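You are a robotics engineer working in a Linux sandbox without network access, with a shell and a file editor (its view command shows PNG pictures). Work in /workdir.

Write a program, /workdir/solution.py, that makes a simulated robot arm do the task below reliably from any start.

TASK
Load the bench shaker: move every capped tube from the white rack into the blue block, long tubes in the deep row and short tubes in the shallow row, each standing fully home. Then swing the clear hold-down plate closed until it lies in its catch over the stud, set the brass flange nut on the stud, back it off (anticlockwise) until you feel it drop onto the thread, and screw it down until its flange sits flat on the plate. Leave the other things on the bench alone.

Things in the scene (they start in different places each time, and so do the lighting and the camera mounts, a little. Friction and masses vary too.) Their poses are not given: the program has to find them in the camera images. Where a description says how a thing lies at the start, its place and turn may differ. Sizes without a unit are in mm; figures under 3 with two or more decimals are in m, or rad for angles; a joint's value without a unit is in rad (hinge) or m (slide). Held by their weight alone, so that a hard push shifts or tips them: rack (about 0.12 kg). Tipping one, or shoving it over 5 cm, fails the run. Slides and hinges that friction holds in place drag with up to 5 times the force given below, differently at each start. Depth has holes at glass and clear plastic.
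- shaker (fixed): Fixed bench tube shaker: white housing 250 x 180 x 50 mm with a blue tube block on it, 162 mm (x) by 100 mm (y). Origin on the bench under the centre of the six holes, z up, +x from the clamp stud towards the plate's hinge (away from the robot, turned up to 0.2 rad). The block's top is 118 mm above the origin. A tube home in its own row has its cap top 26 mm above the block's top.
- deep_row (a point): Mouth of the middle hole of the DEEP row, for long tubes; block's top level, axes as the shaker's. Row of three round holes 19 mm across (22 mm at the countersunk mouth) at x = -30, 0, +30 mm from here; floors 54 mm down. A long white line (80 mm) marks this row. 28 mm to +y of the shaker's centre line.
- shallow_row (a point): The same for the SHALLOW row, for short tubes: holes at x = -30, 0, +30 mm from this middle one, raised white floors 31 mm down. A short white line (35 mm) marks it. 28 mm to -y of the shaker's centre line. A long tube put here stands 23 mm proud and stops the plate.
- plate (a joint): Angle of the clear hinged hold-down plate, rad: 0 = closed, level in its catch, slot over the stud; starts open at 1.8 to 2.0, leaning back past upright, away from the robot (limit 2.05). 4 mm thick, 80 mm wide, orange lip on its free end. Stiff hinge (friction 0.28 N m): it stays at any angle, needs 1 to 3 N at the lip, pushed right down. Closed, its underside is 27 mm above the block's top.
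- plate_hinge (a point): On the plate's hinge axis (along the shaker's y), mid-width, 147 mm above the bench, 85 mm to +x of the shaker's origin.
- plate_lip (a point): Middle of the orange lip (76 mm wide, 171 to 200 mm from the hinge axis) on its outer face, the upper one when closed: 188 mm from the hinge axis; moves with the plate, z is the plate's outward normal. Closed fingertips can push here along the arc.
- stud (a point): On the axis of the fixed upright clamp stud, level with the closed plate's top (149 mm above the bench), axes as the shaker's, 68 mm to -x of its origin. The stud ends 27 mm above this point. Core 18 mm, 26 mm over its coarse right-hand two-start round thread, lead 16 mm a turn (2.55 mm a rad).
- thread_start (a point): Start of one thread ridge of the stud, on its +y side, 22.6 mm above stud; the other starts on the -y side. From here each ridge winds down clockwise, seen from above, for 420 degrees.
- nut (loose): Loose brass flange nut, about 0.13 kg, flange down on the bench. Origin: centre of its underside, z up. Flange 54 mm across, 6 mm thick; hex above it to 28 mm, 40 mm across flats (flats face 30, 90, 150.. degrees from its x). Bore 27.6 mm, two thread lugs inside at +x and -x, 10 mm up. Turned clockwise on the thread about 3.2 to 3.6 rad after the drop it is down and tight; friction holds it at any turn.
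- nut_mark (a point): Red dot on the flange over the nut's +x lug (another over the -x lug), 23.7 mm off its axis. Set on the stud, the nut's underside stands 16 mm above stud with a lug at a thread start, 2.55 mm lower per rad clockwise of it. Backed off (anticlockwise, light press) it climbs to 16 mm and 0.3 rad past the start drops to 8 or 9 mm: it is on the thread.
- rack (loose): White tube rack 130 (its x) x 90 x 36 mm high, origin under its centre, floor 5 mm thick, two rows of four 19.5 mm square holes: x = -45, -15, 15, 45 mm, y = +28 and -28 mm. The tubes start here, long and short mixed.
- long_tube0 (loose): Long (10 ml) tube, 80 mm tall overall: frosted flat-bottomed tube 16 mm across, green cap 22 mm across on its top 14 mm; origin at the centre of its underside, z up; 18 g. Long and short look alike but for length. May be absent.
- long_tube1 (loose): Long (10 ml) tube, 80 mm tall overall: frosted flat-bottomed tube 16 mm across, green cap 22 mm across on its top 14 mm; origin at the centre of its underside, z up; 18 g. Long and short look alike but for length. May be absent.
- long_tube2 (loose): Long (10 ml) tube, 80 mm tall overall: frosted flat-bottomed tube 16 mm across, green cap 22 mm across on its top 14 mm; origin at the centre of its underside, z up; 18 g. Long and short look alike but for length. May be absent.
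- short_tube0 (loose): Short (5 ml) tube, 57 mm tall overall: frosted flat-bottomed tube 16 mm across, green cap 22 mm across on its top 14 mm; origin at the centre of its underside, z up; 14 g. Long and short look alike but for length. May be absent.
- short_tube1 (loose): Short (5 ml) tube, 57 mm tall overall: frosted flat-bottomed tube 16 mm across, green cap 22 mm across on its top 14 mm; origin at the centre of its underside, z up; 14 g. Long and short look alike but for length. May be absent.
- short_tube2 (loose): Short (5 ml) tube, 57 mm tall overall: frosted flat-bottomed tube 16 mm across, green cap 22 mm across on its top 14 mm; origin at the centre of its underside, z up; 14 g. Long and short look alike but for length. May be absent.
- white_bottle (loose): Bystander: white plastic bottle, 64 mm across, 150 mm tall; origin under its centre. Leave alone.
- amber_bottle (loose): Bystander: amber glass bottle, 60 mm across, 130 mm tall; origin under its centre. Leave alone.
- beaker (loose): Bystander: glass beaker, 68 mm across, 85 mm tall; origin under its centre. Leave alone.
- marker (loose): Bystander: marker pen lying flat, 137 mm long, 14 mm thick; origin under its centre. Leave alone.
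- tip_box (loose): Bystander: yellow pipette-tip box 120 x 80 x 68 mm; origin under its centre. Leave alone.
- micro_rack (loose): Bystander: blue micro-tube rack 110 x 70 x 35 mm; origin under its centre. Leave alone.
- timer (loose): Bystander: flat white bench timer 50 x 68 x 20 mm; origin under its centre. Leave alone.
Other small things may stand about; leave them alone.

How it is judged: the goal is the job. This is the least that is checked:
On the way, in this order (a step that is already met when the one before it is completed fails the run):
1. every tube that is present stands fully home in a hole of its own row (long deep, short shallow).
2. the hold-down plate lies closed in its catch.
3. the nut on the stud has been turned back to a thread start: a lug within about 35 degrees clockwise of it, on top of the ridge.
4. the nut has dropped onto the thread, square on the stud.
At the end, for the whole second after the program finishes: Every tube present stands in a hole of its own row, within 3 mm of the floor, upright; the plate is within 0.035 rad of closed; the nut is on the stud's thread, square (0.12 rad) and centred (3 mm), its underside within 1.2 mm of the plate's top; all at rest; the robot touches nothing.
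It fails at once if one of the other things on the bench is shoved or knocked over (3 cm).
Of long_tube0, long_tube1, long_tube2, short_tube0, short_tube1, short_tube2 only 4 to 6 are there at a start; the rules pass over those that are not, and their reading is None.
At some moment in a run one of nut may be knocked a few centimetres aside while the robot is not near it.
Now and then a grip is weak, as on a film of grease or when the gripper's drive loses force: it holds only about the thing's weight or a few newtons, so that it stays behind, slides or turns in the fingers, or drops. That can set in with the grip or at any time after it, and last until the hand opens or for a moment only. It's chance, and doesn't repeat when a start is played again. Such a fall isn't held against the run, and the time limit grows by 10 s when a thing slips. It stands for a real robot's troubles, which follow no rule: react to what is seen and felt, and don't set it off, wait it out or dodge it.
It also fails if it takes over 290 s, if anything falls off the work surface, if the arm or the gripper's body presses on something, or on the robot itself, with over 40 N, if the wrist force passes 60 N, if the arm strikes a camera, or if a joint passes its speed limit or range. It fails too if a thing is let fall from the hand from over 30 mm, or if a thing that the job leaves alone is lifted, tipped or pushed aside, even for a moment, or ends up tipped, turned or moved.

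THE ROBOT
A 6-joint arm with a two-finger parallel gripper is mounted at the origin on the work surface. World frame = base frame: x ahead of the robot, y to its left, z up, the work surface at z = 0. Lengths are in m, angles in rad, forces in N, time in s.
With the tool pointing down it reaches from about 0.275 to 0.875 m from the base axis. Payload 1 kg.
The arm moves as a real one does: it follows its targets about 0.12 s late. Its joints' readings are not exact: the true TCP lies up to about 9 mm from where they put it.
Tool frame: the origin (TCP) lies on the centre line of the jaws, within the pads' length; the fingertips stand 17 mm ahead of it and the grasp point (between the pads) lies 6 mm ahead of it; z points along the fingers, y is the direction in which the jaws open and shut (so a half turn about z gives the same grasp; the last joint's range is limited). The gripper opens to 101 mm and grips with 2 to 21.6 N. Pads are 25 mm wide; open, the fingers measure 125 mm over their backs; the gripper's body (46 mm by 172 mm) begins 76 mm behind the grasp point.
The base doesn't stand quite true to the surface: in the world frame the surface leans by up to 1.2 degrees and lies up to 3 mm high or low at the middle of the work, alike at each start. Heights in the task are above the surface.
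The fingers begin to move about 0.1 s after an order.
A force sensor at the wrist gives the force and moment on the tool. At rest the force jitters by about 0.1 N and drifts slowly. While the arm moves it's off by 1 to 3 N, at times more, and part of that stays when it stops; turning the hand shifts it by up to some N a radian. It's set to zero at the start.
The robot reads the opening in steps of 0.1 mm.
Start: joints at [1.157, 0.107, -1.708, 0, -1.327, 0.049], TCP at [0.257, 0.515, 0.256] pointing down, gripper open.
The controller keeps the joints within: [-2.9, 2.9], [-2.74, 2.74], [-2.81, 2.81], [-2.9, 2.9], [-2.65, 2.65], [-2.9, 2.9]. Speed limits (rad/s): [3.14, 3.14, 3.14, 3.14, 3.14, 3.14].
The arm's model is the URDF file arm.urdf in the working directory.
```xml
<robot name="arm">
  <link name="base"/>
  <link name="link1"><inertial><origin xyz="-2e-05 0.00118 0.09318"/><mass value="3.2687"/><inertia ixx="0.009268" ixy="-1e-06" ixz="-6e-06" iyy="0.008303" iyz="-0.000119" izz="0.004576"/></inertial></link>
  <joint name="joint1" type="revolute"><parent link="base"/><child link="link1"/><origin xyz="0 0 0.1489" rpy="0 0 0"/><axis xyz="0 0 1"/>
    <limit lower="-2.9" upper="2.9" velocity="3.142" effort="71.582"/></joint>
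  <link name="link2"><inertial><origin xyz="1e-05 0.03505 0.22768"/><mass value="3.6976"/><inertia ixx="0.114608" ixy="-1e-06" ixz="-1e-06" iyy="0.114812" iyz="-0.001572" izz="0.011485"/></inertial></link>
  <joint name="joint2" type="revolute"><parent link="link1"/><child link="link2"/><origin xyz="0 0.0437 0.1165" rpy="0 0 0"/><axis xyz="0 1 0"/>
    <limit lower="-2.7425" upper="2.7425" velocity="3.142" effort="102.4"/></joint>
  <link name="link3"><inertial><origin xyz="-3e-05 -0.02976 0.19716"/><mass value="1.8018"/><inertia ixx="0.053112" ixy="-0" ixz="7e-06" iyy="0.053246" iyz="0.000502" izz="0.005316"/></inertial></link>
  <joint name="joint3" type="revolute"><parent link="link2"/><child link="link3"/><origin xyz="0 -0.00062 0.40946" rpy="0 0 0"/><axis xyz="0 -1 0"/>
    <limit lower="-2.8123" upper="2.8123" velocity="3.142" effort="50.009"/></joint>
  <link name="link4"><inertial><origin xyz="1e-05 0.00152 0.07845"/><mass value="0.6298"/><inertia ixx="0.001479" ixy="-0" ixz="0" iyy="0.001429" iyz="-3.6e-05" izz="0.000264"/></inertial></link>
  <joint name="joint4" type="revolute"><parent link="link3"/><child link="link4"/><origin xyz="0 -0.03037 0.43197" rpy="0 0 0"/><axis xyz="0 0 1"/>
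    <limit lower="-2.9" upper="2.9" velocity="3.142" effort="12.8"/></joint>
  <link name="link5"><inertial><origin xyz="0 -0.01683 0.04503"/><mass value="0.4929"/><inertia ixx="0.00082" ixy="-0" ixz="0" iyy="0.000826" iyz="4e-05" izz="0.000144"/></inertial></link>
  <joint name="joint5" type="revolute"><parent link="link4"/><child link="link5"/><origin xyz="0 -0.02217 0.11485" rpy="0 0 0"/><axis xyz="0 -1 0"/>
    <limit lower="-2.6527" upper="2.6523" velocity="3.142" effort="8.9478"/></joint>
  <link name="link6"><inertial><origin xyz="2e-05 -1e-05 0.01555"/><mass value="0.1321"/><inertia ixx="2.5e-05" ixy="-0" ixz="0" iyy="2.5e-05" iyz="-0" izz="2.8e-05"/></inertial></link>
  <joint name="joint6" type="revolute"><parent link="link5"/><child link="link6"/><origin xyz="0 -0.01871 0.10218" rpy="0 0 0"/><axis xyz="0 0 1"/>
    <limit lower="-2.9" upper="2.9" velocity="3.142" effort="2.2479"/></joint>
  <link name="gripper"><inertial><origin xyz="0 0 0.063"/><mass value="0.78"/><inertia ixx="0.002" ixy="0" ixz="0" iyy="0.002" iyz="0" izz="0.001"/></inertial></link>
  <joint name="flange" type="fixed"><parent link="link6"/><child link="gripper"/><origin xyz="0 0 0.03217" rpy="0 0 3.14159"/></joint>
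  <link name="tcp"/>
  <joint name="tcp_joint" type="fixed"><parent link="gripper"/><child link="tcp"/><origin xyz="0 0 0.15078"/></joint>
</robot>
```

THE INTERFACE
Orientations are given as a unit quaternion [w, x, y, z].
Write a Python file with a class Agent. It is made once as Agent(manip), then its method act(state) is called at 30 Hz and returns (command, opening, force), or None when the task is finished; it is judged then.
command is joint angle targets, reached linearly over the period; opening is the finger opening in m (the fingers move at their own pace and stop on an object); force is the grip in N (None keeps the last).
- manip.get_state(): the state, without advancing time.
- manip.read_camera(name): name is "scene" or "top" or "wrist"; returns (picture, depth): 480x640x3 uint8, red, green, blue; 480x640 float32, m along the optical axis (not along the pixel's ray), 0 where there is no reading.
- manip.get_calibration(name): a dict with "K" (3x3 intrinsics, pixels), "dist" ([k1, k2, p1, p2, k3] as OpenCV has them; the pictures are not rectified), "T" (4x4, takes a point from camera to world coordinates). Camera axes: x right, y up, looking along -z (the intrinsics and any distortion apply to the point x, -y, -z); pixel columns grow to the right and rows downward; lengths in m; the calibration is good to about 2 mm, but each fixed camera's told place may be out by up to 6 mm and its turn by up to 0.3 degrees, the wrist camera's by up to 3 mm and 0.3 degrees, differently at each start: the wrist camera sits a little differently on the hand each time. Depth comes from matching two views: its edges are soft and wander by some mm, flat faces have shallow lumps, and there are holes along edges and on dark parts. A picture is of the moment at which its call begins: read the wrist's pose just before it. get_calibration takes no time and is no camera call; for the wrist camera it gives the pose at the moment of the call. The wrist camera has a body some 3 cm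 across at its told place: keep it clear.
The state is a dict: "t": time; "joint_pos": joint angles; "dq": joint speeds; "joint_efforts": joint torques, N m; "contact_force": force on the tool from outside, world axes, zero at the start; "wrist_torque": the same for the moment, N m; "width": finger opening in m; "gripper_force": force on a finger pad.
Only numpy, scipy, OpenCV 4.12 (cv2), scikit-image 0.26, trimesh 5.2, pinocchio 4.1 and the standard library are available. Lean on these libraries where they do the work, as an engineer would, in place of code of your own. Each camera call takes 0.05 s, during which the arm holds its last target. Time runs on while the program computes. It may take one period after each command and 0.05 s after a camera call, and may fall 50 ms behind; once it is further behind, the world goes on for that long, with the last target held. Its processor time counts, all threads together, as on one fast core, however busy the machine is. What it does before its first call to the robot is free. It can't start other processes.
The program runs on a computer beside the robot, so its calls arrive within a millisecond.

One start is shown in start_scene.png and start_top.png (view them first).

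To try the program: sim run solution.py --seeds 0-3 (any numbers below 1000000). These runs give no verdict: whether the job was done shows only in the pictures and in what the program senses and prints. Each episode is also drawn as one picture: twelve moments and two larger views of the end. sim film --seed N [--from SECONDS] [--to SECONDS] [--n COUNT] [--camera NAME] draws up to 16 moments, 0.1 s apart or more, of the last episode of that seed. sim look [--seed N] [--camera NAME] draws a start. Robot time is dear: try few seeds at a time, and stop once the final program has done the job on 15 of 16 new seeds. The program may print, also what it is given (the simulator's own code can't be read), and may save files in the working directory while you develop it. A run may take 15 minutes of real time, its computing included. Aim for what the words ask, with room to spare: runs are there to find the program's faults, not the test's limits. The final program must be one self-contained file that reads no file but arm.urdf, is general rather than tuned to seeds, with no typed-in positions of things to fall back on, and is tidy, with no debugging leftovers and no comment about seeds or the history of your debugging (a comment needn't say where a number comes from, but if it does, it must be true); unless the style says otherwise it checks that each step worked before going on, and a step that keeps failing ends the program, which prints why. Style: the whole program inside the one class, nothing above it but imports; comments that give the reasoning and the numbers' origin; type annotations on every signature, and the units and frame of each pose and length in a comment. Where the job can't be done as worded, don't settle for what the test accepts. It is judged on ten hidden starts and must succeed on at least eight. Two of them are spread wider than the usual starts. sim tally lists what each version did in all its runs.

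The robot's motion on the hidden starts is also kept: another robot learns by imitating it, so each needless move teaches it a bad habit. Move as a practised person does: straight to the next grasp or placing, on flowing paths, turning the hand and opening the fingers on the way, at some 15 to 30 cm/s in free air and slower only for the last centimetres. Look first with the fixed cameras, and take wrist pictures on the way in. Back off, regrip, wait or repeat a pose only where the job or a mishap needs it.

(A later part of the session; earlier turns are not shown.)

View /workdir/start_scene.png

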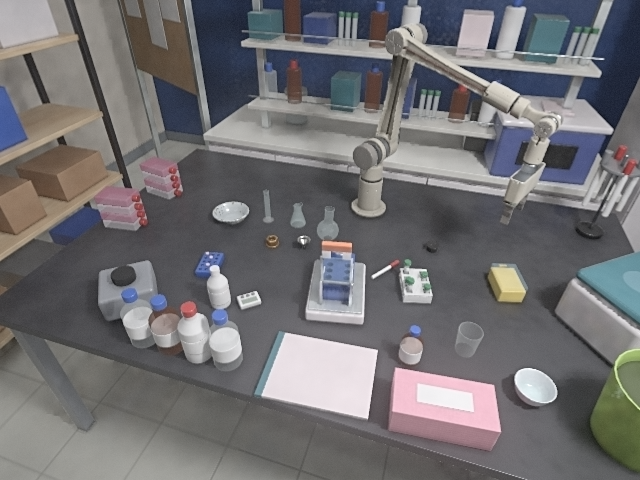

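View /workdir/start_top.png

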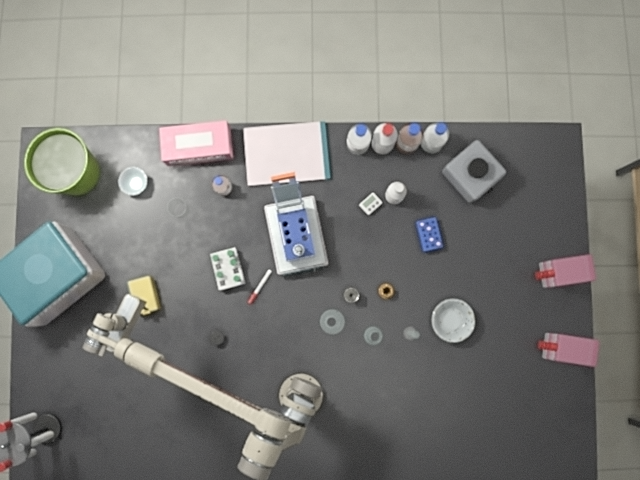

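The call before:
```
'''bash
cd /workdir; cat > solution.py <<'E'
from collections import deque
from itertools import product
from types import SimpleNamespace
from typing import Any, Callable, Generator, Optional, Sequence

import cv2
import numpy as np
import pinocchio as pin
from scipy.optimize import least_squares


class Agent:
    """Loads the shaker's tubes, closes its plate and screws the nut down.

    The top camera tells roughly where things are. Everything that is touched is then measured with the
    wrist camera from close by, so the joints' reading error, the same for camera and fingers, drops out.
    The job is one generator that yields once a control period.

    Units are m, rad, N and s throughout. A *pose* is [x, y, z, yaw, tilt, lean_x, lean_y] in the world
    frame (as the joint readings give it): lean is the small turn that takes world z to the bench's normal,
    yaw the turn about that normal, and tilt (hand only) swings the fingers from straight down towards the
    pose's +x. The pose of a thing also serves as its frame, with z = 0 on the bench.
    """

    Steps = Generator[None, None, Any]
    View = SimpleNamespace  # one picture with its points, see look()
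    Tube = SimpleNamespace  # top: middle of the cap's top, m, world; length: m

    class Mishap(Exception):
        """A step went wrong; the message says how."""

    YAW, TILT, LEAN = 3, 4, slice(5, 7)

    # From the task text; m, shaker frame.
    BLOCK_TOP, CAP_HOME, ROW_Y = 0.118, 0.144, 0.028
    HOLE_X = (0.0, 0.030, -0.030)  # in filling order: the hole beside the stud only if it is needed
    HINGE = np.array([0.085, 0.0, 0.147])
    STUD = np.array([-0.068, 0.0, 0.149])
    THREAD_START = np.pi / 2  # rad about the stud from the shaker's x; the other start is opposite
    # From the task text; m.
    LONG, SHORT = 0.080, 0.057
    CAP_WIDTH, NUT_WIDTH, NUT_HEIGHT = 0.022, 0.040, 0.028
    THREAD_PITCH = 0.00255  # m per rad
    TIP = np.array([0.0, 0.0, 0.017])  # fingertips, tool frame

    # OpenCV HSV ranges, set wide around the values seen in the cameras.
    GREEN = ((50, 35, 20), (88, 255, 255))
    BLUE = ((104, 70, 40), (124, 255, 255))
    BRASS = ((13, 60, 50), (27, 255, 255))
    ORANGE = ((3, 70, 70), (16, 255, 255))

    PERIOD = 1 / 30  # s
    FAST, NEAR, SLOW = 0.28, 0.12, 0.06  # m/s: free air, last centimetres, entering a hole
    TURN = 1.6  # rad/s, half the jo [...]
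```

            off = np.where(along > 0.011, np.linalg.norm(out, axis=1) - 0.008, 1.0)
            label = (np.abs(off) < 0.002) & (out @ sight < -0.003)
            return label, label.sum() - 3 * (off < -0.003).sum()

        def misfit(guess: np.ndarray, label: np.ndarray) -> np.ndarray:
            axis = direction(*guess[3:])
            along, out = about(cap, guess[:3], axis)
            on_cap = np.maximum(np.linalg.norm(out, axis=1) - 0.0106, np.abs(along) - 0.007)
            ends = np.percentile(along, [1, 99]).sum() / 2
            on_body = np.linalg.norm(about(label, guess[:3], axis)[1], axis=1) - 0.008
            return 1e3 * np.r_[on_cap, on_body, 3 * ends]

        angles = max(product(np.arange(-np.pi, np.pi, 0.1), np.arange(-1.25, 0.8, 0.12)),
                     key=lambda pair: on_label(middle, direction(*pair))[1])
        guess = np.r_[middle, angles]
        for _ in range(2):
            label = near[on_label(guess[:3], direction(*guess[3:]))[0]]
            if len(label) < 15:
                return None
            guess = least_squares(misfit, guess, args=(label,), loss="cauchy", f_scale=0.6,
                                  x_scale=[1e-3] * 3 + [0.03] * 2, max_nfev=25).x
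        return guess[:3] - 0.007 * direction(*guess[3:]), direction(*guess[3:])

    # ------------------------------------------------------------------ room for the hand

    def cells(self, points: np.ndarray) -> tuple[np.ndarray, np.ndarray]:
        """Height-map indices of points (m, world)."""
        index = np.clip((points[:, :2] + [0.0, 0.8]) / self.CELL, 0, [399, 639]).astype(int)
        return index[:, 0], index[:, 1]

    def height_map(self, view: View, target: np.ndarray, radius: float) -> np.ndarray:
        """World z (m) of what stands on the bench, leaving out the thing within `radius` of `target` (m, world).

        It comes from the wrist picture, and beyond that from the first top picture. Cells of which nothing
        is known hold -1.
        """
        def piled(points: np.ndarray) -> np.ndarray:
            heights = np.full((400, 640), -1.0, np.float32)
            np.maximum.at(heights, self.cells(points), points[:, 2].astype(np.float32))
            return heights

        top = self.top_view
        far = top.points[top.valid & (np.abs(top.points[..., 2] - 0.125) < 0.08)]  # lower is noise, higher the arm
        # Glassware shows as wide holes in the depth; take it to be as tall as the tallest bystander.
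        glass = self.project(top, ~self.grown(top.valid, 5), self.bench, 0.07)
        far = np.vstack([far, np.c_[glass, np.full(len(glass), 0.15)] @ self.axes(self.bench).T + self.bench[:3]])
        x, y, _ = self.local(self.shaker, far).T
        far = cv2.dilate(piled(far[(np.abs(y) > 0.11) | (np.abs(x - 0.03) > 0.19)]), np.ones((5, 5), np.uint8))

        seen = view.points[::2, ::2][(view.valid & (view.depth > 0.17))[::2, ::2]]  # nearer are the fingers
        near = piled(seen)
        heights = np.where(near > -1.0, near, far)
        heights[self.cells(seen[np.linalg.norm(seen - target, axis=1) < radius])] = -1.0

        # The shaker is known better than it is seen, and its plate is clear.
        plate = self.box((-0.2, -0.045, 0.004), (0.0, 0.045, 0.004), 0.002)
        parts = [self.box((-0.092, -0.05, self.BLOCK_TOP), (0.09, 0.05, self.BLOCK_TOP), 0.002),
                 self.STUD + self.box((-0.013, -0.013, 0.027), (0.013, 0.013, 0.027), 0.002)]
        parts += [cap + self.box((-0.009, -0.009, 0.0), (0.009, 0.009, 0.0), 0.002) for cap in self.homed]
        parts += [self.HINGE + plate @ pin.rpy.rpyToMatrix(0.0, angle, 0.0).T
                  for angle in ((0.0,) if self.plate_closed else (1.75, 2.05))]
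        return np.maximum(heights, piled(np.vstack(parts) @ self.axes(self.shaker).T + self.shaker[:3]))

    def clearance(self, pose: np.ndarray, opening: float, heights: np.ndarray) -> float:
        """Least height (m) of the hand above the height map, at a pose and a finger opening (m)."""
        finger = self.finger + [0.0, opening / 2, 0.0]
        points = np.vstack([finger, finger * [1, -1, 1], self.body]) @ self.hand_axes(pose).T + pose[:3]
        return float((points[:, 2] - heights[self.cells(points)]).min())

    def passable(self, route: Sequence[np.ndarray], opening: float, heights: np.ndarray) -> bool:
        """Whether the arm can run through these hand poses, clear of things, limits and wrist flips."""
        joints = self.joints
        for start, end in zip([self.lead, *route], route):
            count = int(max(np.linalg.norm(end[:3] - start[:3]) / 0.02, np.abs(end - start)[3:].max() / 0.08)) + 2
            for pose in np.linspace(start, end, count)[1:]:
                before, joints = joints, self.solve(pose, joints)
                strained = np.abs(joints[[3, 5]]).max() > 2.8 or abs(joints[4]) > 2.3 or joints[2] > -0.45
                if strained or np.abs(joints - before).max() > 0.22 or self.clearance(pose, opening, heights) < 0.0:
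                    return False
        return True

    # ------------------------------------------------------------------ the job

    def job(self) -> Steps:
        """The whole task."""
        self.calibrate_wrist_camera()
        yield from self.tick()
        self.survey()
        yield from self.load_tubes()
        yield from self.close_plate()
        yield from self.fit_nut()

    # ------------------------------------------------------------------ tubes

    def load_tubes(self) -> Steps:
        """Move tubes, nearest first, until neither the wrist nor the top camera shows one in the rack."""
        for _ in range(self.TRIES):
            yield from self.inspect_rack()
            if not self.waiting and self.homed:
                return
            while self.waiting:
                nearest = np.argmin([np.linalg.norm(tube.top - self.lead[:3]) for tube in self.waiting])
                yield from self.load_tube(self.waiting[nearest])
            left = self.caps_from_top(self.look("top")) @ self.axes(self.bench).T + self.bench[:3]
            in_rack = np.linalg.norm(self.local(self.rack, left)[:, :2], axis=1) < 0.09
            if self.homed and not (in_rack & (self.local(self.shaker, left)[:, 1] > 0.08)).any():
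                return
        raise self.Mishap("the rack could not be emptied")

    def inspect_rack(self) -> Steps:
        """Fly in over the rack, fingers wide so that they hide no cap, and list its tubes on the way."""
        self.opening = 0.1
        yield from self.leave_block()
        yield from self.move(self.at(self.rack, (-0.02, 0.0, 0.19), tilt=self.TUBE_TILT), self.FAST)
        yield from self.settle(0.05)
        view = self.look()
        self.rack = self.levelled(self.rack, view.points[::6, ::6].reshape(-1, 3), 0.0)
        self.note_rack(view)
        if len(self.waiting) > 2:
            self.rack[self.YAW] += self.grid_yaw(self.local(self.rack, np.array([tube.top for tube in self.waiting])))
        self.opening = self.TUBE_OPENING

    def leave_block(self) -> Steps:
        """If the hand is over the block, take it up and out sideways, between the stud and the open plate."""
        x, y, _ = self.local(self.shaker, self.lead[:3])
        if abs(y) < 0.085:
            yield from self.move(self.lifted(self.lead, 0.19), self.FAST * 0.8)
            yield from self.move(self.at(self.shaker, (x, 0.09, 0.19), tilt=self.TUBE_TILT), self.FAST)

    def free_holes(self, tube: Tube) -> list[np.ndarray]:
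        """Where the tube's cap top may end up (m, shaker frame): the empty holes of its own row."""
        holes = [np.array([x, self.ROW_Y if tube.length == self.LONG else -self.ROW_Y, self.CAP_HOME]) for x in self.HOLE_X]
        return [hole for hole in holes if all(np.linalg.norm(hole - cap) > 0.01 for cap in self.homed)]

    def note_home(self, tube: Tube, top: np.ndarray) -> bool:
        """Book the tube as done if its cap top (m, world) is that of a tube fully home in its own row."""
        seen = self.local(self.shaker, top)
        for hole in self.free_holes(tube):
            if np.linalg.norm(seen[:2] - hole[:2]) < 0.008 and abs(seen[2] - hole[2]) < 0.0025:
                self.homed.append(hole)
                return True
        return False

    def load_tube(self, tube: Tube) -> Steps:
        """Bring one tube home, from the rack or, after a slip, from wherever it came to rest."""
        if not self.free_holes(tube):
            raise self.Mishap("there are more tubes of one length than holes for them")
        count = len(self.homed)
        for attempt in range(self.TRIES):
            try:
                if self.held_width:
                    yield from self.insert_tube(tube, self.hole_below(tube))
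                elif attempt:
                    yield from self.retrieve_tube(tube)
                else:
                    yield from self.transfer_tube(tube)
            except self.Mishap as why:
                if not self.held_width:
                    self.opening = self.TUBE_OPENING
                self.waiting = [other for other in self.waiting if other is not tube]
                yield from self.back_away(why, 0.03)
            if len(self.homed) > count:
                return
        raise self.Mishap(f"a tube was still not home after {self.TRIES} tries")

    def hole_below(self, tube: Tube) -> np.ndarray:
        """The free hole (m, shaker frame) that the held tube is over; a bump anywhere else is not retried."""
        x, y, _ = self.local(self.shaker, self.lead[:3] + self.hand_axes(self.lead) @ self.held)
        for hole in self.free_holes(tube):
            if np.hypot(x - hole[0], y - hole[1]) < 0.014:
                return hole
        raise self.Mishap("the held tube is not over a hole")

    def cap_grasp(self, top: np.ndarray, yaw: float, tilt: float, held_tilt: float) -> tuple[np.ndarray, np.ndarray]:
        """Hand pose that takes a cap (top in m, world), and where that top then is (m, tool frame).

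        The more the hand tilts, the nearer the pads' lowest corner the cap's middle sits: that corner stays
        8 mm above the rack or block under an upright tube, and 2.5 mm above the bench under a lying one.
        """
        middle = np.array([-0.009 * np.sin(tilt), 0.0, 0.008 + 0.005 * abs(np.sin(tilt))])
        held = middle - 0.007 * np.array([-np.sin(held_tilt), 0.0, np.cos(held_tilt)])
        return self.holding(np.r_[top, yaw, tilt, self.rack[self.LEAN]], held), held

    def carrying(self, top: Sequence[float], turn: float = 0.0) -> np.ndarray:
        """Hand pose that holds the tube upright with its cap top here (m and rad, shaker frame)."""
        return self.holding(self.at(self.shaker, top, turn, self.held_tilt), self.held)

    def transfer_tube(self, tube: Tube) -> Steps:
        """Take a tube out of the rack and put it home. The jaws shut across the rows, where there is room."""
        def grasp() -> np.ndarray:
            return self.cap_grasp(tube.top, self.rack[self.YAW], self.TUBE_TILT, self.TUBE_TILT)[0]

        yield from self.leave_block()
        if np.linalg.norm(self.lead[:2] - tube.top[:2]) > 0.09:
            yield from self.move(self.lifted(grasp(), 0.165), self.FAST)  # fingertips above the 130 mm amber bottle
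        yield from self.move(self.lifted(grasp(), 0.125), self.FAST * 0.7)  # and above the tall caps
        yield from self.move(self.raised(grasp(), 0.022), self.NEAR)
        self.note_rack(self.look())
        self.waiting = [other for other in self.waiting if other is not tube]
        yield from self.move(grasp(), self.NEAR)
        yield from self.settle(0.007)  # the fingers start 0.1 s late, by when the hand is there
        yield from self.clasp(self.CAP_WIDTH, 15.0)
        self.held, self.held_tilt = (tube.top - self.lead[:3]) @ self.hand_axes(self.lead), self.TUBE_TILT
        yield from self.move(self.raised(self.lead, 0.02), self.NEAR)
        yield from self.move(self.raised(self.lead, 0.10), self.FAST)  # foot 40 mm above the tall caps
        # In from the side, square to the rows: past the stud and the plate, foot 20 mm above the homed caps.
        hole = self.free_holes(tube)[0]
        yield from self.move(self.carrying((hole[0], 0.09, 0.165 + tube.length)), self.FAST)
        yield from self.move(self.carrying((*hole[:2], 0.162 + tube.length)), self.FAST * 0.8)
        yield from self.insert_tube(tube, hole)

    def insert_tube(self, tube: Tube, hole: np.ndarray) -> Steps:
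        """From above a hole (m, shaker frame), measure how the tube is held, lower it home and check it."""
        turn = self.lead[self.YAW] - self.shaker[self.YAW]
        usual = abs(turn) < 0.1 and abs(self.held_tilt - self.TUBE_TILT) < 0.2
        turn = 0.0 if usual else turn
        view = self.look()
        self.measure_held_tube(view)
        remeasure = not (usual and self.shaker_measured)  # the joints' error differs with the hand's attitude
        if remeasure:
            self.shaker_measured |= self.measure_shaker(view)
        over = self.BLOCK_TOP + tube.length  # cap top when the foot is at the mouth
        yield from self.move(self.carrying((*hole[:2], over + 0.014), turn), self.NEAR)
        if remeasure:
            yield from self.settle(0.02)
            self.shaker_measured |= self.measure_shaker(self.look())
            if not self.shaker_measured:
                raise self.Mishap("the wrist camera does not show the block's white lines")
            yield from self.move(self.carrying((*hole[:2], over + 0.011), turn), self.SLOW)
        self.tare()
        self.force_limit = 7.0  # a tube that misses the mouth; sliding in takes under 2 N
        yield from self.move(self.carrying((*hole[:2], over - 0.004), turn), self.SLOW)
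        yield from self.move(self.carrying(hole + [0.0, 0.0, self.last_slide(self.held_tilt)], turn), self.NEAR)
        yield from self.settle(0.003)
        self.force_limit = self.FREE_FORCE
        yield from self.release(self.TUBE_OPENING)
        if usual:
            view = self.look()
            self.measure_shaker(view)
            if any(self.note_home(tube, top) for top in self.upright_caps(view)):
                return
        # A tube let go by a steeply tilted hand is checked by the next attempt, from above.
        yield from self.move(self.raised(self.lead, 0.04), self.NEAR)
        yield from self.settle(0.003)

    @staticmethod
    def last_slide(held_tilt: float) -> float:
        """How far above home (m) a tube is let go: a steep hand must stay above the other caps and the stud."""
        return 0.0005 if abs(held_tilt) < 0.4 else 0.016

    def retrieve_tube(self, tube: Tube) -> Steps:
        """Find a tube that got away, and take it on from there."""
        found = self.measure_stray(self.look(), tube.length)
        if found is not None:
            top, axis = found
            if self.note_home(tube, top):
                return
            x, y, height = self.local(self.rack, top)
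            if axis[2] < -0.98 and np.hypot(x, y) < 0.09 and abs(height - 0.005 - tube.length) < 0.004:
                tube.top = top  # it stayed behind in the rack, or fell back into it
                yield from self.transfer_tube(tube)
                return
        view, top, axis = yield from self.search_tube(tube, self.lead[:3] if found is None else found[0])
        if self.note_home(tube, top):
            return
        heights = self.height_map(view, top + 0.007 * axis, 0.016)
        plan = self.plan_rescue(tube, top, axis, heights)
        route, held, held_tilt, hole = plan or self.plan_relaying(top, axis, heights)
        self.opening = 0.034
        for pose, speed in zip(route[:3], (0.2, 0.2, self.SLOW)):
            yield from self.move(pose, speed, 1.0)
        yield from self.settle(0.0015)
        yield from self.clasp(self.CAP_WIDTH, 18.0)
        self.held, self.held_tilt = held, held_tilt
        for pose in route[3:]:
            yield from self.move(pose, 0.2, 1.0)
        if plan:
            yield from self.settle(0.01)
            yield from self.insert_tube(tube, hole)
        else:
            yield from self.move(self.raised(self.lead, -0.02), self.SLOW)
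            yield from self.settle(0.002)
            yield from self.release(0.034)
            yield from self.move(self.raised(self.lead, 0.03), self.NEAR)

    def search_tube(self, tube: Tube, place: np.ndarray) -> Steps:
        """Look down from above a place (m, world), then above any odd green spot that the top camera shows.

        Returns the wrist picture, and the tube's cap top and axis (world) once it lies still.
        """
        self.opening = 0.1
        yield from self.move(self.lifted(self.lead, 0.25), 0.2)
        for _ in range(self.TRIES):
            x, y, _ = self.local(self.shaker, place)
            if abs(y) < 0.17:
                x = min(x, 0.03)  # the hand stays this side of the open plate
            via = self.at(self.shaker, (min(x, 0.0) - 0.02, self.local(self.shaker, self.lead[:3])[1], 0.25), 0.0, self.TUBE_TILT)
            yield from self.move(via, 0.2, 1.0)
            yield from self.move(self.at(self.shaker, (x - 0.02, y, 0.25), 0.0, self.TUBE_TILT), 0.2, 1.0)
            yield from self.settle(0.002)
            before = None
            for _ in range(8):
                view = self.look()
                found = self.measure_stray(view, tube.length)
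                if found is None:
                    break
                if before is not None and np.linalg.norm(found[0] - before) < 0.0015:
                    break
                before = found[0]
                yield from self.tick()
            if found is not None:
                if np.linalg.norm(found[0][:2] - place[:2]) < 0.08:
                    return view, *found
                place = found[0]
                continue
            spots = self.caps_from_top(self.look("top")) @ self.axes(self.bench).T + self.bench[:3]
            known = [other.top for other in self.waiting] + [self.at(self.shaker, cap)[:3] for cap in self.homed]
            spots = [spot for spot in spots if all(np.linalg.norm((spot - top)[:2]) > 0.04 for top in known)]
            # With nothing to go by, the arm itself may be hiding it: try the other side of the shaker.
            place = spots[0] if spots else self.at(self.shaker, (-0.05, -0.15 if y > 0 else 0.15, 0.0))[:3]
        raise self.Mishap("the lost tube is nowhere to be seen")

    def stray_grasps(self, top: np.ndarray, axis: np.ndarray, held_tilts: Sequence[float],
                     heights: np.ndarray) -> list[tuple[np.ndarray, np.ndarray, float]]:
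        """Clear grasps of a stray tube (world): hand pose, cap top in the tool frame, and the held tilt."""
        along = axis @ self.axes(np.r_[np.zeros(5), self.rack[self.LEAN]])
        yaws = np.arctan2(along[1], along[0]) + np.array([0.0, np.pi])  # the jaws must shut square to the axis
        if along[2] < -0.99:
            yaws = self.shaker[self.YAW] + np.arange(0.0, 2 * np.pi, np.pi / 6)
        grasps = []
        for held_tilt, yaw in product(held_tilts, sorted((self.wrap(yaw, 2 * np.pi) for yaw in yaws), key=abs)):
            tilt = held_tilt + np.arctan2(along[0] * np.cos(yaw) + along[1] * np.sin(yaw), -along[2])
            yaw = self.wrap(yaw, 2 * np.pi, np.arctan2(top[1], top[0]))
            pose, held = self.cap_grasp(top, yaw, tilt, held_tilt)
            if abs(tilt) < 0.95 and self.clearance(pose, 0.034, heights) > 0.0:
                grasps.append((pose, held, held_tilt))
        return grasps

    def plan_rescue(self, tube: Tube, top: np.ndarray, axis: np.ndarray, heights: np.ndarray) -> Optional[tuple]:
        """A route that takes a stray tube over a hole: (hand poses, held, held tilt, hole), or None.

        A lying tube needs a quarter turn, which the hand shares between tilting one way to take it and the
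        other way to stand it up. The third pose is the grasp.
        """
        side = 0.13 if self.local(self.shaker, top)[1] > 0 else -0.13
        for grasp, held, held_tilt in self.stray_grasps(top, axis, (self.TUBE_TILT, 0.8, 0.95, -0.8, -0.95), heights):
            high = self.lifted(grasp, 0.28)  # the foot clears the stud at any attitude
            pick = [self.lifted(grasp, 0.22), self.raised(grasp, 0.03), grasp, high]
            if not self.passable(pick, 0.034, heights):
                continue
            turns = sorted(np.arange(-2.8, 2.9, 0.35), key=lambda turn: abs(self.shaker[self.YAW] + turn - grasp[self.YAW]))
            for turn, hole in product(turns, self.free_holes(tube)):
                via, hover, seat = [self.holding(self.at(self.shaker, place, turn, held_tilt), held) for place in
                                    ((-0.03, side, 0.28), (*hole[:2], 0.19 + tube.length),
                                     hole + [0.0, 0.0, self.last_slide(held_tilt)])]
                if (self.clearance(seat, self.TUBE_OPENING, heights) > 0.002
                        and self.passable([*pick, via, hover, seat], 0.034, heights)):
                    return [*pick, via, hover], held, held_tilt, hole
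        return None

    def plan_relaying(self, top: np.ndarray, axis: np.ndarray, heights: np.ndarray) -> tuple:
        """For a tube with no room for a tilted hand: a route that ends 20 mm above open bench to lay it on."""
        spots = self.box((-0.2, 0.16, 0.0), (0.1, 0.36, 0.0), 0.02) @ self.axes(self.shaker).T + self.shaker[:3]
        spots = spots[np.hypot(spots[:, 0], spots[:, 1]) > 0.42]
        bed = self.box((-0.025, -0.025, 0.0), (0.09, 0.025, 0.0), 0.005)  # a lying tube, from its cap top
        tilts = (1.57, -1.57, 1.3, -1.3, 1.85, -1.85, 1.05, -1.05)
        for grasp, held, held_tilt in self.stray_grasps(top, axis, tilts, heights):
            pick = [self.lifted(grasp, 0.22), self.raised(grasp, 0.03), grasp, self.lifted(grasp, 0.28)]
            if not self.passable(pick, 0.034, heights):
                continue
            for spot, yaw in product(sorted(spots, key=lambda spot: np.linalg.norm(spot - top)), np.arange(-3.0, 3.1, 0.5)):
                # The cap rests 10.6 mm up, and is let go 3 mm above that.
                frame = self.at(self.rack, self.local(self.rack, spot) * [1, 1, 0] + [0, 0, 0.0136], yaw - self.rack[self.YAW])
                under = bed @ self.axes(frame).T + frame[:3]
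                ground = heights[self.cells(under)]
                if (ground > under[:, 2] - 0.009).any() or (ground > -1.0).mean() < 0.7:
                    continue
                hand_yaw = self.wrap(yaw + (np.pi if held_tilt > 0 else 0.0), 2 * np.pi)
                tilt = held_tilt - np.sign(held_tilt) * np.pi / 2
                lay = self.holding(np.r_[frame[:3], hand_yaw, tilt, frame[self.LEAN]], held)
                route = [*pick, self.lifted(lay, 0.28), self.raised(lay, 0.02)]
                if (self.stray_grasps(frame[:3], self.axes(frame)[:, 0], (0.8,), heights)
                        and self.passable([*route, lay], 0.034, heights)):
                    return route, held, held_tilt, None
        raise self.Mishap("the fallen tube lies where the hand cannot take it")

    # ------------------------------------------------------------------ plate

    def lip_push(self, angle: float, gap: float = 0.0) -> np.ndarray:
        """Hand pose with the shut fingertips `gap` (m) off the lip's outer face at a plate angle (rad)."""
        out, normal = np.array([-np.cos(angle), 0.0, np.sin(angle)]), np.array([np.sin(angle), 0.0, np.cos(angle)])
        # The face is 2 mm off the plate's middle; a standing plate is met by the edge of the 25 mm wide tips.
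        tip = self.HINGE + 0.188 * out + (0.002 + 0.0125 * np.sin(angle) + gap) * normal
        # Keeping the tilt while far out spares the arm's reach.
        return self.holding(self.at(self.shaker, tip, tilt=self.TUBE_TILT * min(angle, 1.0)), self.TIP)

    def close_plate(self) -> Steps:
        """Hook the shut fingers over the open plate, sweep it down along its arc and press it into its catch."""
        def over(x: float, height: float) -> np.ndarray:
            return self.at(self.shaker, (x, 0.0, height), tilt=self.TUBE_TILT)

        def lip_height() -> float:
            return self.local(self.shaker, (self.tool() @ np.r_[self.TIP, 1.0])[:3])[2] - self.STUD[2]

        yield from self.move(self.lifted(self.lead, 0.19), self.FAST * 0.8)
        yield from self.move(over(0.015, 0.29), self.FAST)
        self.opening = 0.0
        self.measure_shaker(self.look())  # from over the centre line, for the stud
        yield from self.move(over(0.085, 0.385), self.FAST)  # the plate's top edge is at most 342 mm up
        yield from self.move(over(0.145, 0.385), self.FAST)
        angle = self.plate_angle(self.look()) or 2.05  # unseen, start from behind its limit
        yield from self.move(self.lifted(self.lip_push(angle, 0.028), 0.375), self.FAST * 0.8)
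        for _ in range(self.TRIES):
            yield from self.move(self.lip_push(angle, 0.028), self.FAST * 0.6)
            self.force_limit = 35.0  # the stiffest hinge takes 15 N
            yield from self.move(self.lip_push(angle), self.NEAR)
            for step in np.linspace(angle, min(angle, 0.1), 16)[1:]:
                yield from self.move(self.lip_push(step), 0.2)
            # The arm gives about 1 mm to 2 N, so the lead goes on below the catch until the tips are there.
            yield from self.move(self.lip_push(0.0, -0.002), self.SLOW)
            yield from self.move(self.lip_push(0.0, -0.012), 0.01, until=lambda: lip_height() < 0.001)
            yield from self.move(self.raised(self.lip_push(0.0), 0.06), self.FAST * 0.8)
            angle = self.plate_angle(self.look())
            if angle is None or angle > 0.3:
                break
            if angle < 0.02:
                self.plate_closed, self.force_limit = True, self.FREE_FORCE
                return
        raise self.Mishap("the plate does not lie closed")

    # ------------------------------------------------------------------ nut

    def on_stud(self, height: float, lug: float) -> np.ndarray:
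        """Hand pose for the held nut: underside this high (m) above the plate, a lug at this turn (rad, shaker)."""
        return self.holding(self.at(self.shaker, self.STUD + [0.0, 0.0, height], lug - self.lug), self.held)

    def held_nut(self) -> np.ndarray:
        """The held nut's underside relative to the stud's foot on the plate (m, shaker axes), by the joints."""
        return self.local(self.shaker, (self.tool() @ np.r_[self.held, 1.0])[:3]) - self.STUD

    def fit_nut(self) -> Steps:
        """Fetch the nut and screw it down; after a mishap, find it again and go on from how it lies."""
        spot = None  # hand pose at which the nut was last taken from the bench
        for attempt in range(self.TRIES + 2):
            try:
                view, nut = yield from self.find_nut(attempt > 0)
                x, y, height = self.local(self.shaker, nut[:3]) - self.STUD
                if np.hypot(x, y) < 0.006 and height < 0.02:
                    yield from self.retake_nut(nut, height)
                else:
                    spot = yield from self.take_nut(view, nut)
                    yield from self.set_nut()
                if self.held_nut()[2] > 0.0105:  # on the thread it is below 9 mm, on top of it above 12 mm
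                    yield from self.back_off_nut()
                yield from self.tighten_nut()
                return
            except self.Mishap as why:
                self.halt()
                x, y, height = self.held_nut()
                if not self.held_width or spot is None or (np.hypot(x, y) < 0.006 and height < 0.02):
                    self.force_limit = 45.0
                    yield from self.release(self.NUT_OPENING)
                    yield from self.back_away(why, 0.05)
                else:
                    yield from self.back_away(why, 0.02)
                    yield from self.put_back_nut(spot)
        raise self.Mishap(f"the nut was still not down after {self.TRIES + 2} tries")

    def find_nut(self, nearby: bool) -> Steps:
        """Fly to above the nut and return a wrist picture and its world pose; `nearby`: it may be in view now."""
        self.opening = self.NUT_OPENING
        if nearby:
            view = self.look()
            nut = self.measure_nut(view, np.r_[self.lead[:5], self.shaker[self.LEAN]], 0.15)
            if nut is not None and np.linalg.norm(nut[:2] - self.lead[:2]) < 0.03:
                return view, nut
            yield from self.move(self.lifted(self.lead, 0.23), self.FAST)
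            if nut is None:  # the arm may be hiding it from the top camera
                yield from self.move(self.at(self.shaker, (-0.1, 0.05, 0.26)), self.FAST)
                yield from self.settle(0.01)
        rough = self.nut_from_top()
        above = self.at(rough, (0.0, 0.0, 0.26 if nearby else 0.21), self.lead[self.YAW])
        yield from self.move(above, self.FAST)
        for within in (0.08, 0.002):  # on the way in; failing that, from right above
            yield from self.settle(within)
            view = self.look()
            nut = self.measure_nut(view, self.levelled(rough, view.points[::6, ::6].reshape(-1, 3), 0.0), 0.09)
            if nut is not None:
                return view, nut
        raise self.Mishap("the wrist camera does not show the nut lying flange down")

    def grip_nut(self, nut: np.ndarray, yaw: float) -> Steps:
        """From above, come down on the nut (world pose) with the hand at this yaw, and grip two flats."""
        grasp = self.at(nut, (0.0, 0.0, self.NUT_GRASP), yaw - nut[self.YAW])
        yield from self.move(grasp, self.NEAR * 0.7)
        yield from self.settle(0.005)
        self.tare()
        self.held, self.lug = np.array([0.0, 0.0, self.NUT_GRASP]), self.wrap(nut[self.YAW] - yaw, np.pi)
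        yield from self.clasp(self.NUT_WIDTH, 21.6)

    def take_nut(self, view: View, nut: np.ndarray) -> Steps:
        """Pick the nut (world pose) up; returns the hand pose at which it was gripped.

        With a lug along the hand's x, the whole turn back and down fits the last joint's range. The other
        flats need a regrip on the stud, and are taken only if a bystander leaves no room.
        """
        heights = self.height_map(view, self.at(nut, (0.0, 0.0, 0.014))[:3], 0.034)
        heading = np.arctan2(nut[1], nut[0])

        def cost(corner: int) -> float:
            yaw = self.wrap(nut[self.YAW] + corner * np.pi / 3, 2 * np.pi, heading)
            grasp = self.at(nut, (0.0, 0.0, self.NUT_GRASP), yaw - nut[self.YAW])
            room = min(self.clearance(grasp, self.NUT_OPENING + 0.006, heights), 0.002)
            # Turning is least about 0.3 rad, midway between the hand's yaw now and at the stud.
            return abs(yaw - 0.3) + 2.0 * (corner % 3 > 0) - 2000.0 * room + 1000.0 * (abs(yaw - heading) > 2.7)

        yaw = self.wrap(nut[self.YAW] + min(range(6), key=cost) * np.pi / 3, 2 * np.pi, heading)
        # The turn is over by 110 mm, where the gripper's body is still above the bottles.
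        for height in (0.11, 0.06):
            if self.local(nut, self.lead[:3])[2] > height:
                yield from self.move(self.at(nut, (0.0, 0.0, height), yaw - nut[self.YAW]), self.FAST * 0.7, 2.0)
        seen = self.measure_nut(self.look(), nut, 0.045, marked=False)
        if seen is not None:
            nut, yaw = seen, yaw + seen[self.YAW] - nut[self.YAW]
        yield from self.grip_nut(nut, yaw)
        return self.lead.copy()

    def retake_nut(self, nut: np.ndarray, height: float) -> Steps:
        """Grip the nut (world pose) where it sits on the stud, `height` (m) up, with wrist travel to spare."""
        ahead = min(height / self.THREAD_PITCH + 1.0, 4.0)  # rad still to go clockwise
        lowest = np.arctan2(nut[1], nut[0]) - 2.8 + ahead
        yaw = self.wrap(nut[self.YAW], np.pi / 3, np.clip(self.lead[self.YAW], lowest + np.pi / 6, 0.6 + (height < 0.0105)))
        yield from self.move(self.at(nut, (0.0, 0.0, 0.06), yaw - nut[self.YAW]), self.NEAR)
        yield from self.grip_nut(nut, yaw)
        self.centring, self.press, self.force_limit = True, 2.0, 35.0

    def put_back_nut(self, spot: np.ndarray) -> Steps:
        """Set a badly held nut down where it was taken (hand pose), to be gripped afresh."""
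        yield from self.move(self.lifted(self.lead, 0.225), self.FAST)
        yield from self.move(self.lifted(spot, 0.225), self.FAST)
        yield from self.move(self.raised(spot, 0.03), self.FAST * 0.7)
        self.tare()
        self.force_limit = 35.0
        yield from self.move(spot, 0.03, until=lambda: self.force()[2] > 6.0)
        yield from self.settle(0.002)
        yield from self.release(self.NUT_OPENING)
        yield from self.move(self.raised(self.lead, 0.07), self.NEAR)
        yield from self.settle(0.003)
        self.force_limit = self.FREE_FORCE

    def set_nut(self) -> Steps:
        """Carry the nut over and rest it on the ridges, a lug well clockwise of a thread start."""
        # 0.95 rad is clearly beyond the 35 degrees that count as turned back, and seats the bore 13 mm deep.
        lug = self.THREAD_START - 0.95
        if self.lug < -0.5:
            lug -= np.pi  # the other lug's turn, or the wrist would run out while backing off
        x, y, _ = self.local(self.shaker, self.lead[:3])
        near = np.hypot(x - self.STUD[0], y) < 0.2
        yield from self.move(self.raised(self.lead, 0.015), self.NEAR)
        yield from self.move(self.lifted(self.lead, 0.225 if near else 0.15), self.FAST)  # over all but the stud
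        hover = self.on_stud(0.048, lug)
        if not near:  # up to height before the block's edge
            via = self.lead + (hover - self.lead) * (1.0 - 0.1 / np.linalg.norm(hover[:2] - self.lead[:2]))
            yield from self.move(self.lifted(via, 0.22), self.FAST)
        yield from self.move(hover, self.FAST * 0.8)
        self.measure_held_nut()
        yield from self.move(self.on_stud(0.028, lug), self.SLOW)  # the stud ends at 27 mm
        yield from self.settle(0.008)
        self.learn_force_bias()
        self.centring, self.force_limit = True, 35.0
        yield from self.move(self.on_stud(0.015, lug), 0.03, until=lambda: self.force()[2] > 4.0)
        yield from self.settle(0.003)
        self.press = 3.0
        yield from self.wait(lambda: self.force()[2] > 1.5 and self.held_nut()[2] < 0.017, 2.0)
        if self.held_nut()[2] > 0.017:
            raise self.Mishap("the nut does not go down over the stud")

    def measure_held_nut(self) -> None:
        """Measure how the nut sits between the pads; one that has tipped or nearly slid out is a mishap."""
        view = self.look()
        tool = view.tool
        hand = np.r_[tool[:3, 3], np.arctan2(tool[0, 1], -tool[1, 1]), 0.0, tool[1, 2], -tool[0, 2]]
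        nut = self.measure_nut(view, hand, 0.04, marked=False)
        held = None if nut is None else (nut[:3] - tool[:3, 3]) @ tool[:3, :3]
        if held is None or abs(held[0]) > 0.005 or held[2] > self.NUT_GRASP + 0.008:
            raise self.Mishap("the nut has shifted in the fingers")
        self.held = held

    def turn_nut(self, lug: float, speed: float, until: Callable[[], bool]) -> Steps:
        """Turn the nut about the stud until a lug is at this turn (rad, shaker) or `until`; True for the latter.

        Its height is left to the force control, which follows the thread.
        """
        def stop() -> bool:
            if self.state["width"] > self.NUT_WIDTH + 0.003:
                raise self.Mishap("the nut turned in the fingers")
            if abs(self.joints[5]) > 2.86:
                raise self.Mishap("the wrist ran out of travel")
            return until()

        # Turning about the nut's own axis keeps a nut that is held off centre on the stud.
        axis = self.lead[:3] + self.hand_axes(self.lead) @ self.held
        start, end = self.lead[self.YAW], self.shaker[self.YAW] + lug - self.lug
        for yaw in np.linspace(start, end, int(abs(end - start) / (speed * self.PERIOD)) + 2)[1:]:
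            if stop():
                return True
            self.lead = self.holding(np.r_[axis, yaw, 0.0, self.lead[self.LEAN]], self.held)
            yield from self.tick()
        return False

    def lug_turn(self) -> float:
        """The turn (rad, shaker) to which the held nut's lug is being sent."""
        return self.lead[self.YAW] + self.lug - self.shaker[self.YAW]

    def back_off_nut(self) -> Steps:
        """Turn anticlockwise under a light press until the nut is felt to drop off the thread starts."""
        start = self.wrap(self.THREAD_START, np.pi, self.lug_turn() + 0.9)
        self.press = 4.0
        # It is due to drop 0.3 rad past the start, from 16 mm to 8 or 9 mm.
        yield from self.turn_nut(start + 0.3, 0.8, lambda: False)
        yield from self.turn_nut(start + 0.8, 0.2, lambda: self.held_nut()[2] < 0.013)
        if not (yield from self.wait(lambda: self.held_nut()[2] < 0.0105, 1.5)):
            raise self.Mishap("the nut did not drop onto the thread")

    def tighten_nut(self) -> Steps:
        """Screw the nut down until it is felt to be tight, let go, and see that its flange is on the plate."""
        def tight() -> bool:
            return self.twist() > 0.25  # N m; it runs down under 0.06, and the jaws are forced open at about 0.5

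        self.press = 2.0
        # The flange meets the plate half a turn past the thread start that it went in at.
        down = self.wrap(self.THREAD_START, np.pi, self.lug_turn() - self.held_nut()[2] / self.THREAD_PITCH)
        if not (yield from self.turn_nut(min(down - 0.15, self.lug_turn()), 1.3, tight)):
            if not (yield from self.turn_nut(down - 1.0, 0.35, tight)):
                yield from self.wait(tight, 0.4)
        self.halt()
        yield from self.release(self.NUT_OPENING)
        yield from self.move(self.raised(self.lead, 0.05), self.NEAR)
        yield from self.settle(0.003)
        nut = self.measure_nut(self.look(), self.at(self.shaker, self.STUD), 0.04, marked=False)
        if nut is None or self.local(self.shaker, nut[:3])[2] - self.STUD[2] > 0.0008:
            raise self.Mishap("the nut's flange is not seen flat on the plate")
E
python3 dev/mk.py; sim run dev/run.py --seeds 2-4
```

```text
seed 2: stopped at 64.33 s: the program stopped with an error, or used up its computing time (64.33 s)
  peaks (forces smoothed over 0.04 s; joint_speed as a share of its limit): {'wrist_N': 6.02, 'joint_speed': 0.54}
  printed:
    Traceback (most recent call last):
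      File "/workdir/dev/run.py", line 1284, in act
        _pk.dump(dict(log=s.log,pics=s.manip.pics,shift=s.camera_shift,bench=getattr(s,'bench',None)),open('/workdir/data/run_%d.pkl'%s.id,'wb'))
        ~~~~~~~~^^^^^^^^^^^^^^^^^^^^^^^^^^^^^^^^^^^^^^^^^^^^^^^^^^^^^^^^^^^^^^^^^^^^^^^^^^^^^^^^^^^^^^^^^^^^^^^^^^^^^^^^^^^^^^^^^^^^^^^^^^^^^^^^^
    OSError: [Errno 27] File too large
    ID 891185756
    At 33.1 s the wrist camera does not show the nut lying flange down; trying again.
    At 38.1 s the wrist camera does not show the nut lying flange down; trying again.
    At 43.1 s the wrist camera does not show the nut lying flange down; trying again.
    At 48.0 s the wrist camera does not show the nut lying flange down; trying again.
    At 53.1 s the wrist camera does not show the nut lying flange down; trying again.
    At 58.4 s the wrist camera does not show the nut lying flange down; trying again.
    At 63.5 s the wrist camera does not show the nut lying flange down; trying again.
    Stopped at 64.3 s: the nut was still not down after 7 tries
    END 64.3
seed 3: stopped at 60.00 s: the program stopped with an error, or used up its computing time (60.0 s)
  peaks (forces smoothed over 0.04 s; joint_speed as a share of its limit): {'wrist_N': 9.22, 'joint_speed': 0.64}
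  printed:
    Traceback (most recent call last):
      File "/workdir/dev/run.py", line 1284, in act
        _pk.dump(dict(log=s.log,pics=s.manip.pics,shift=s.camera_shift,bench=getattr(s,'bench',None)),open('/workdir/data/run_%d.pkl'%s.id,'wb'))
        ~~~~~~~~^^^^^^^^^^^^^^^^^^^^^^^^^^^^^^^^^^^^^^^^^^^^^^^^^^^^^^^^^^^^^^^^^^^^^^^^^^^^^^^^^^^^^^^^^^^^^^^^^^^^^^^^^^^^^^^^^^^^^^^^^^^^^^^^^
    OSError: [Errno 27] File too large
    ID 891185716
    END 60.0
seed 4: stopped at 76.68 s: the program stopped with an error, or used up its computing time (76.68 s)
  peaks (forces smoothed over 0.04 s; joint_speed as a share of its limit): {'wrist_N': 4.96, 'joint_speed': 0.56}
  printed:
    Traceback (most recent call last):
      File "/workdir/dev/run.py", line 1284, in act
        _pk.dump(dict(log=s.log,pics=s.manip.pics,shift=s.camera_shift,bench=getattr(s,'bench',None)),open('/workdir/data/run_%d.pkl'%s.id,'wb'))
        ~~~~~~~~^^^^^^^^^^^^^^^^^^^^^^^^^^^^^^^^^^^^^^^^^^^^^^^^^^^^^^^^^^^^^^^^^^^^^^^^^^^^^^^^^^^^^^^^^^^^^^^^^^^^^^^^^^^^^^^^^^^^^^^^^^^^^^^^^
    OSError: [Errno 27] File too large
    ID 891185577
    At 8.7 s the thing slipped out of the fingers; trying again.
    At 16.1 s the fingers shut to 1 mm, not 22 mm; trying again.
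    At 26.9 s the lost tube is nowhere to be seen; trying again.
    At 50.9 s the lost tube is nowhere to be seen; trying again.
    At 66.7 s the lost tube is nowhere to be seen; trying again.
    At 76.0 s the lost tube is nowhere to be seen; trying again.
    Stopped at 76.7 s: a tube was still not home after 5 tries
    END 76.7
seed 2 drawn, picture: /workdir/pics/film_15_2.png
seed 3 drawn, picture: /workdir/pics/film_15_3.png
seed 4 drawn, picture: /workdir/pics/film_15_4.png
3 run
```

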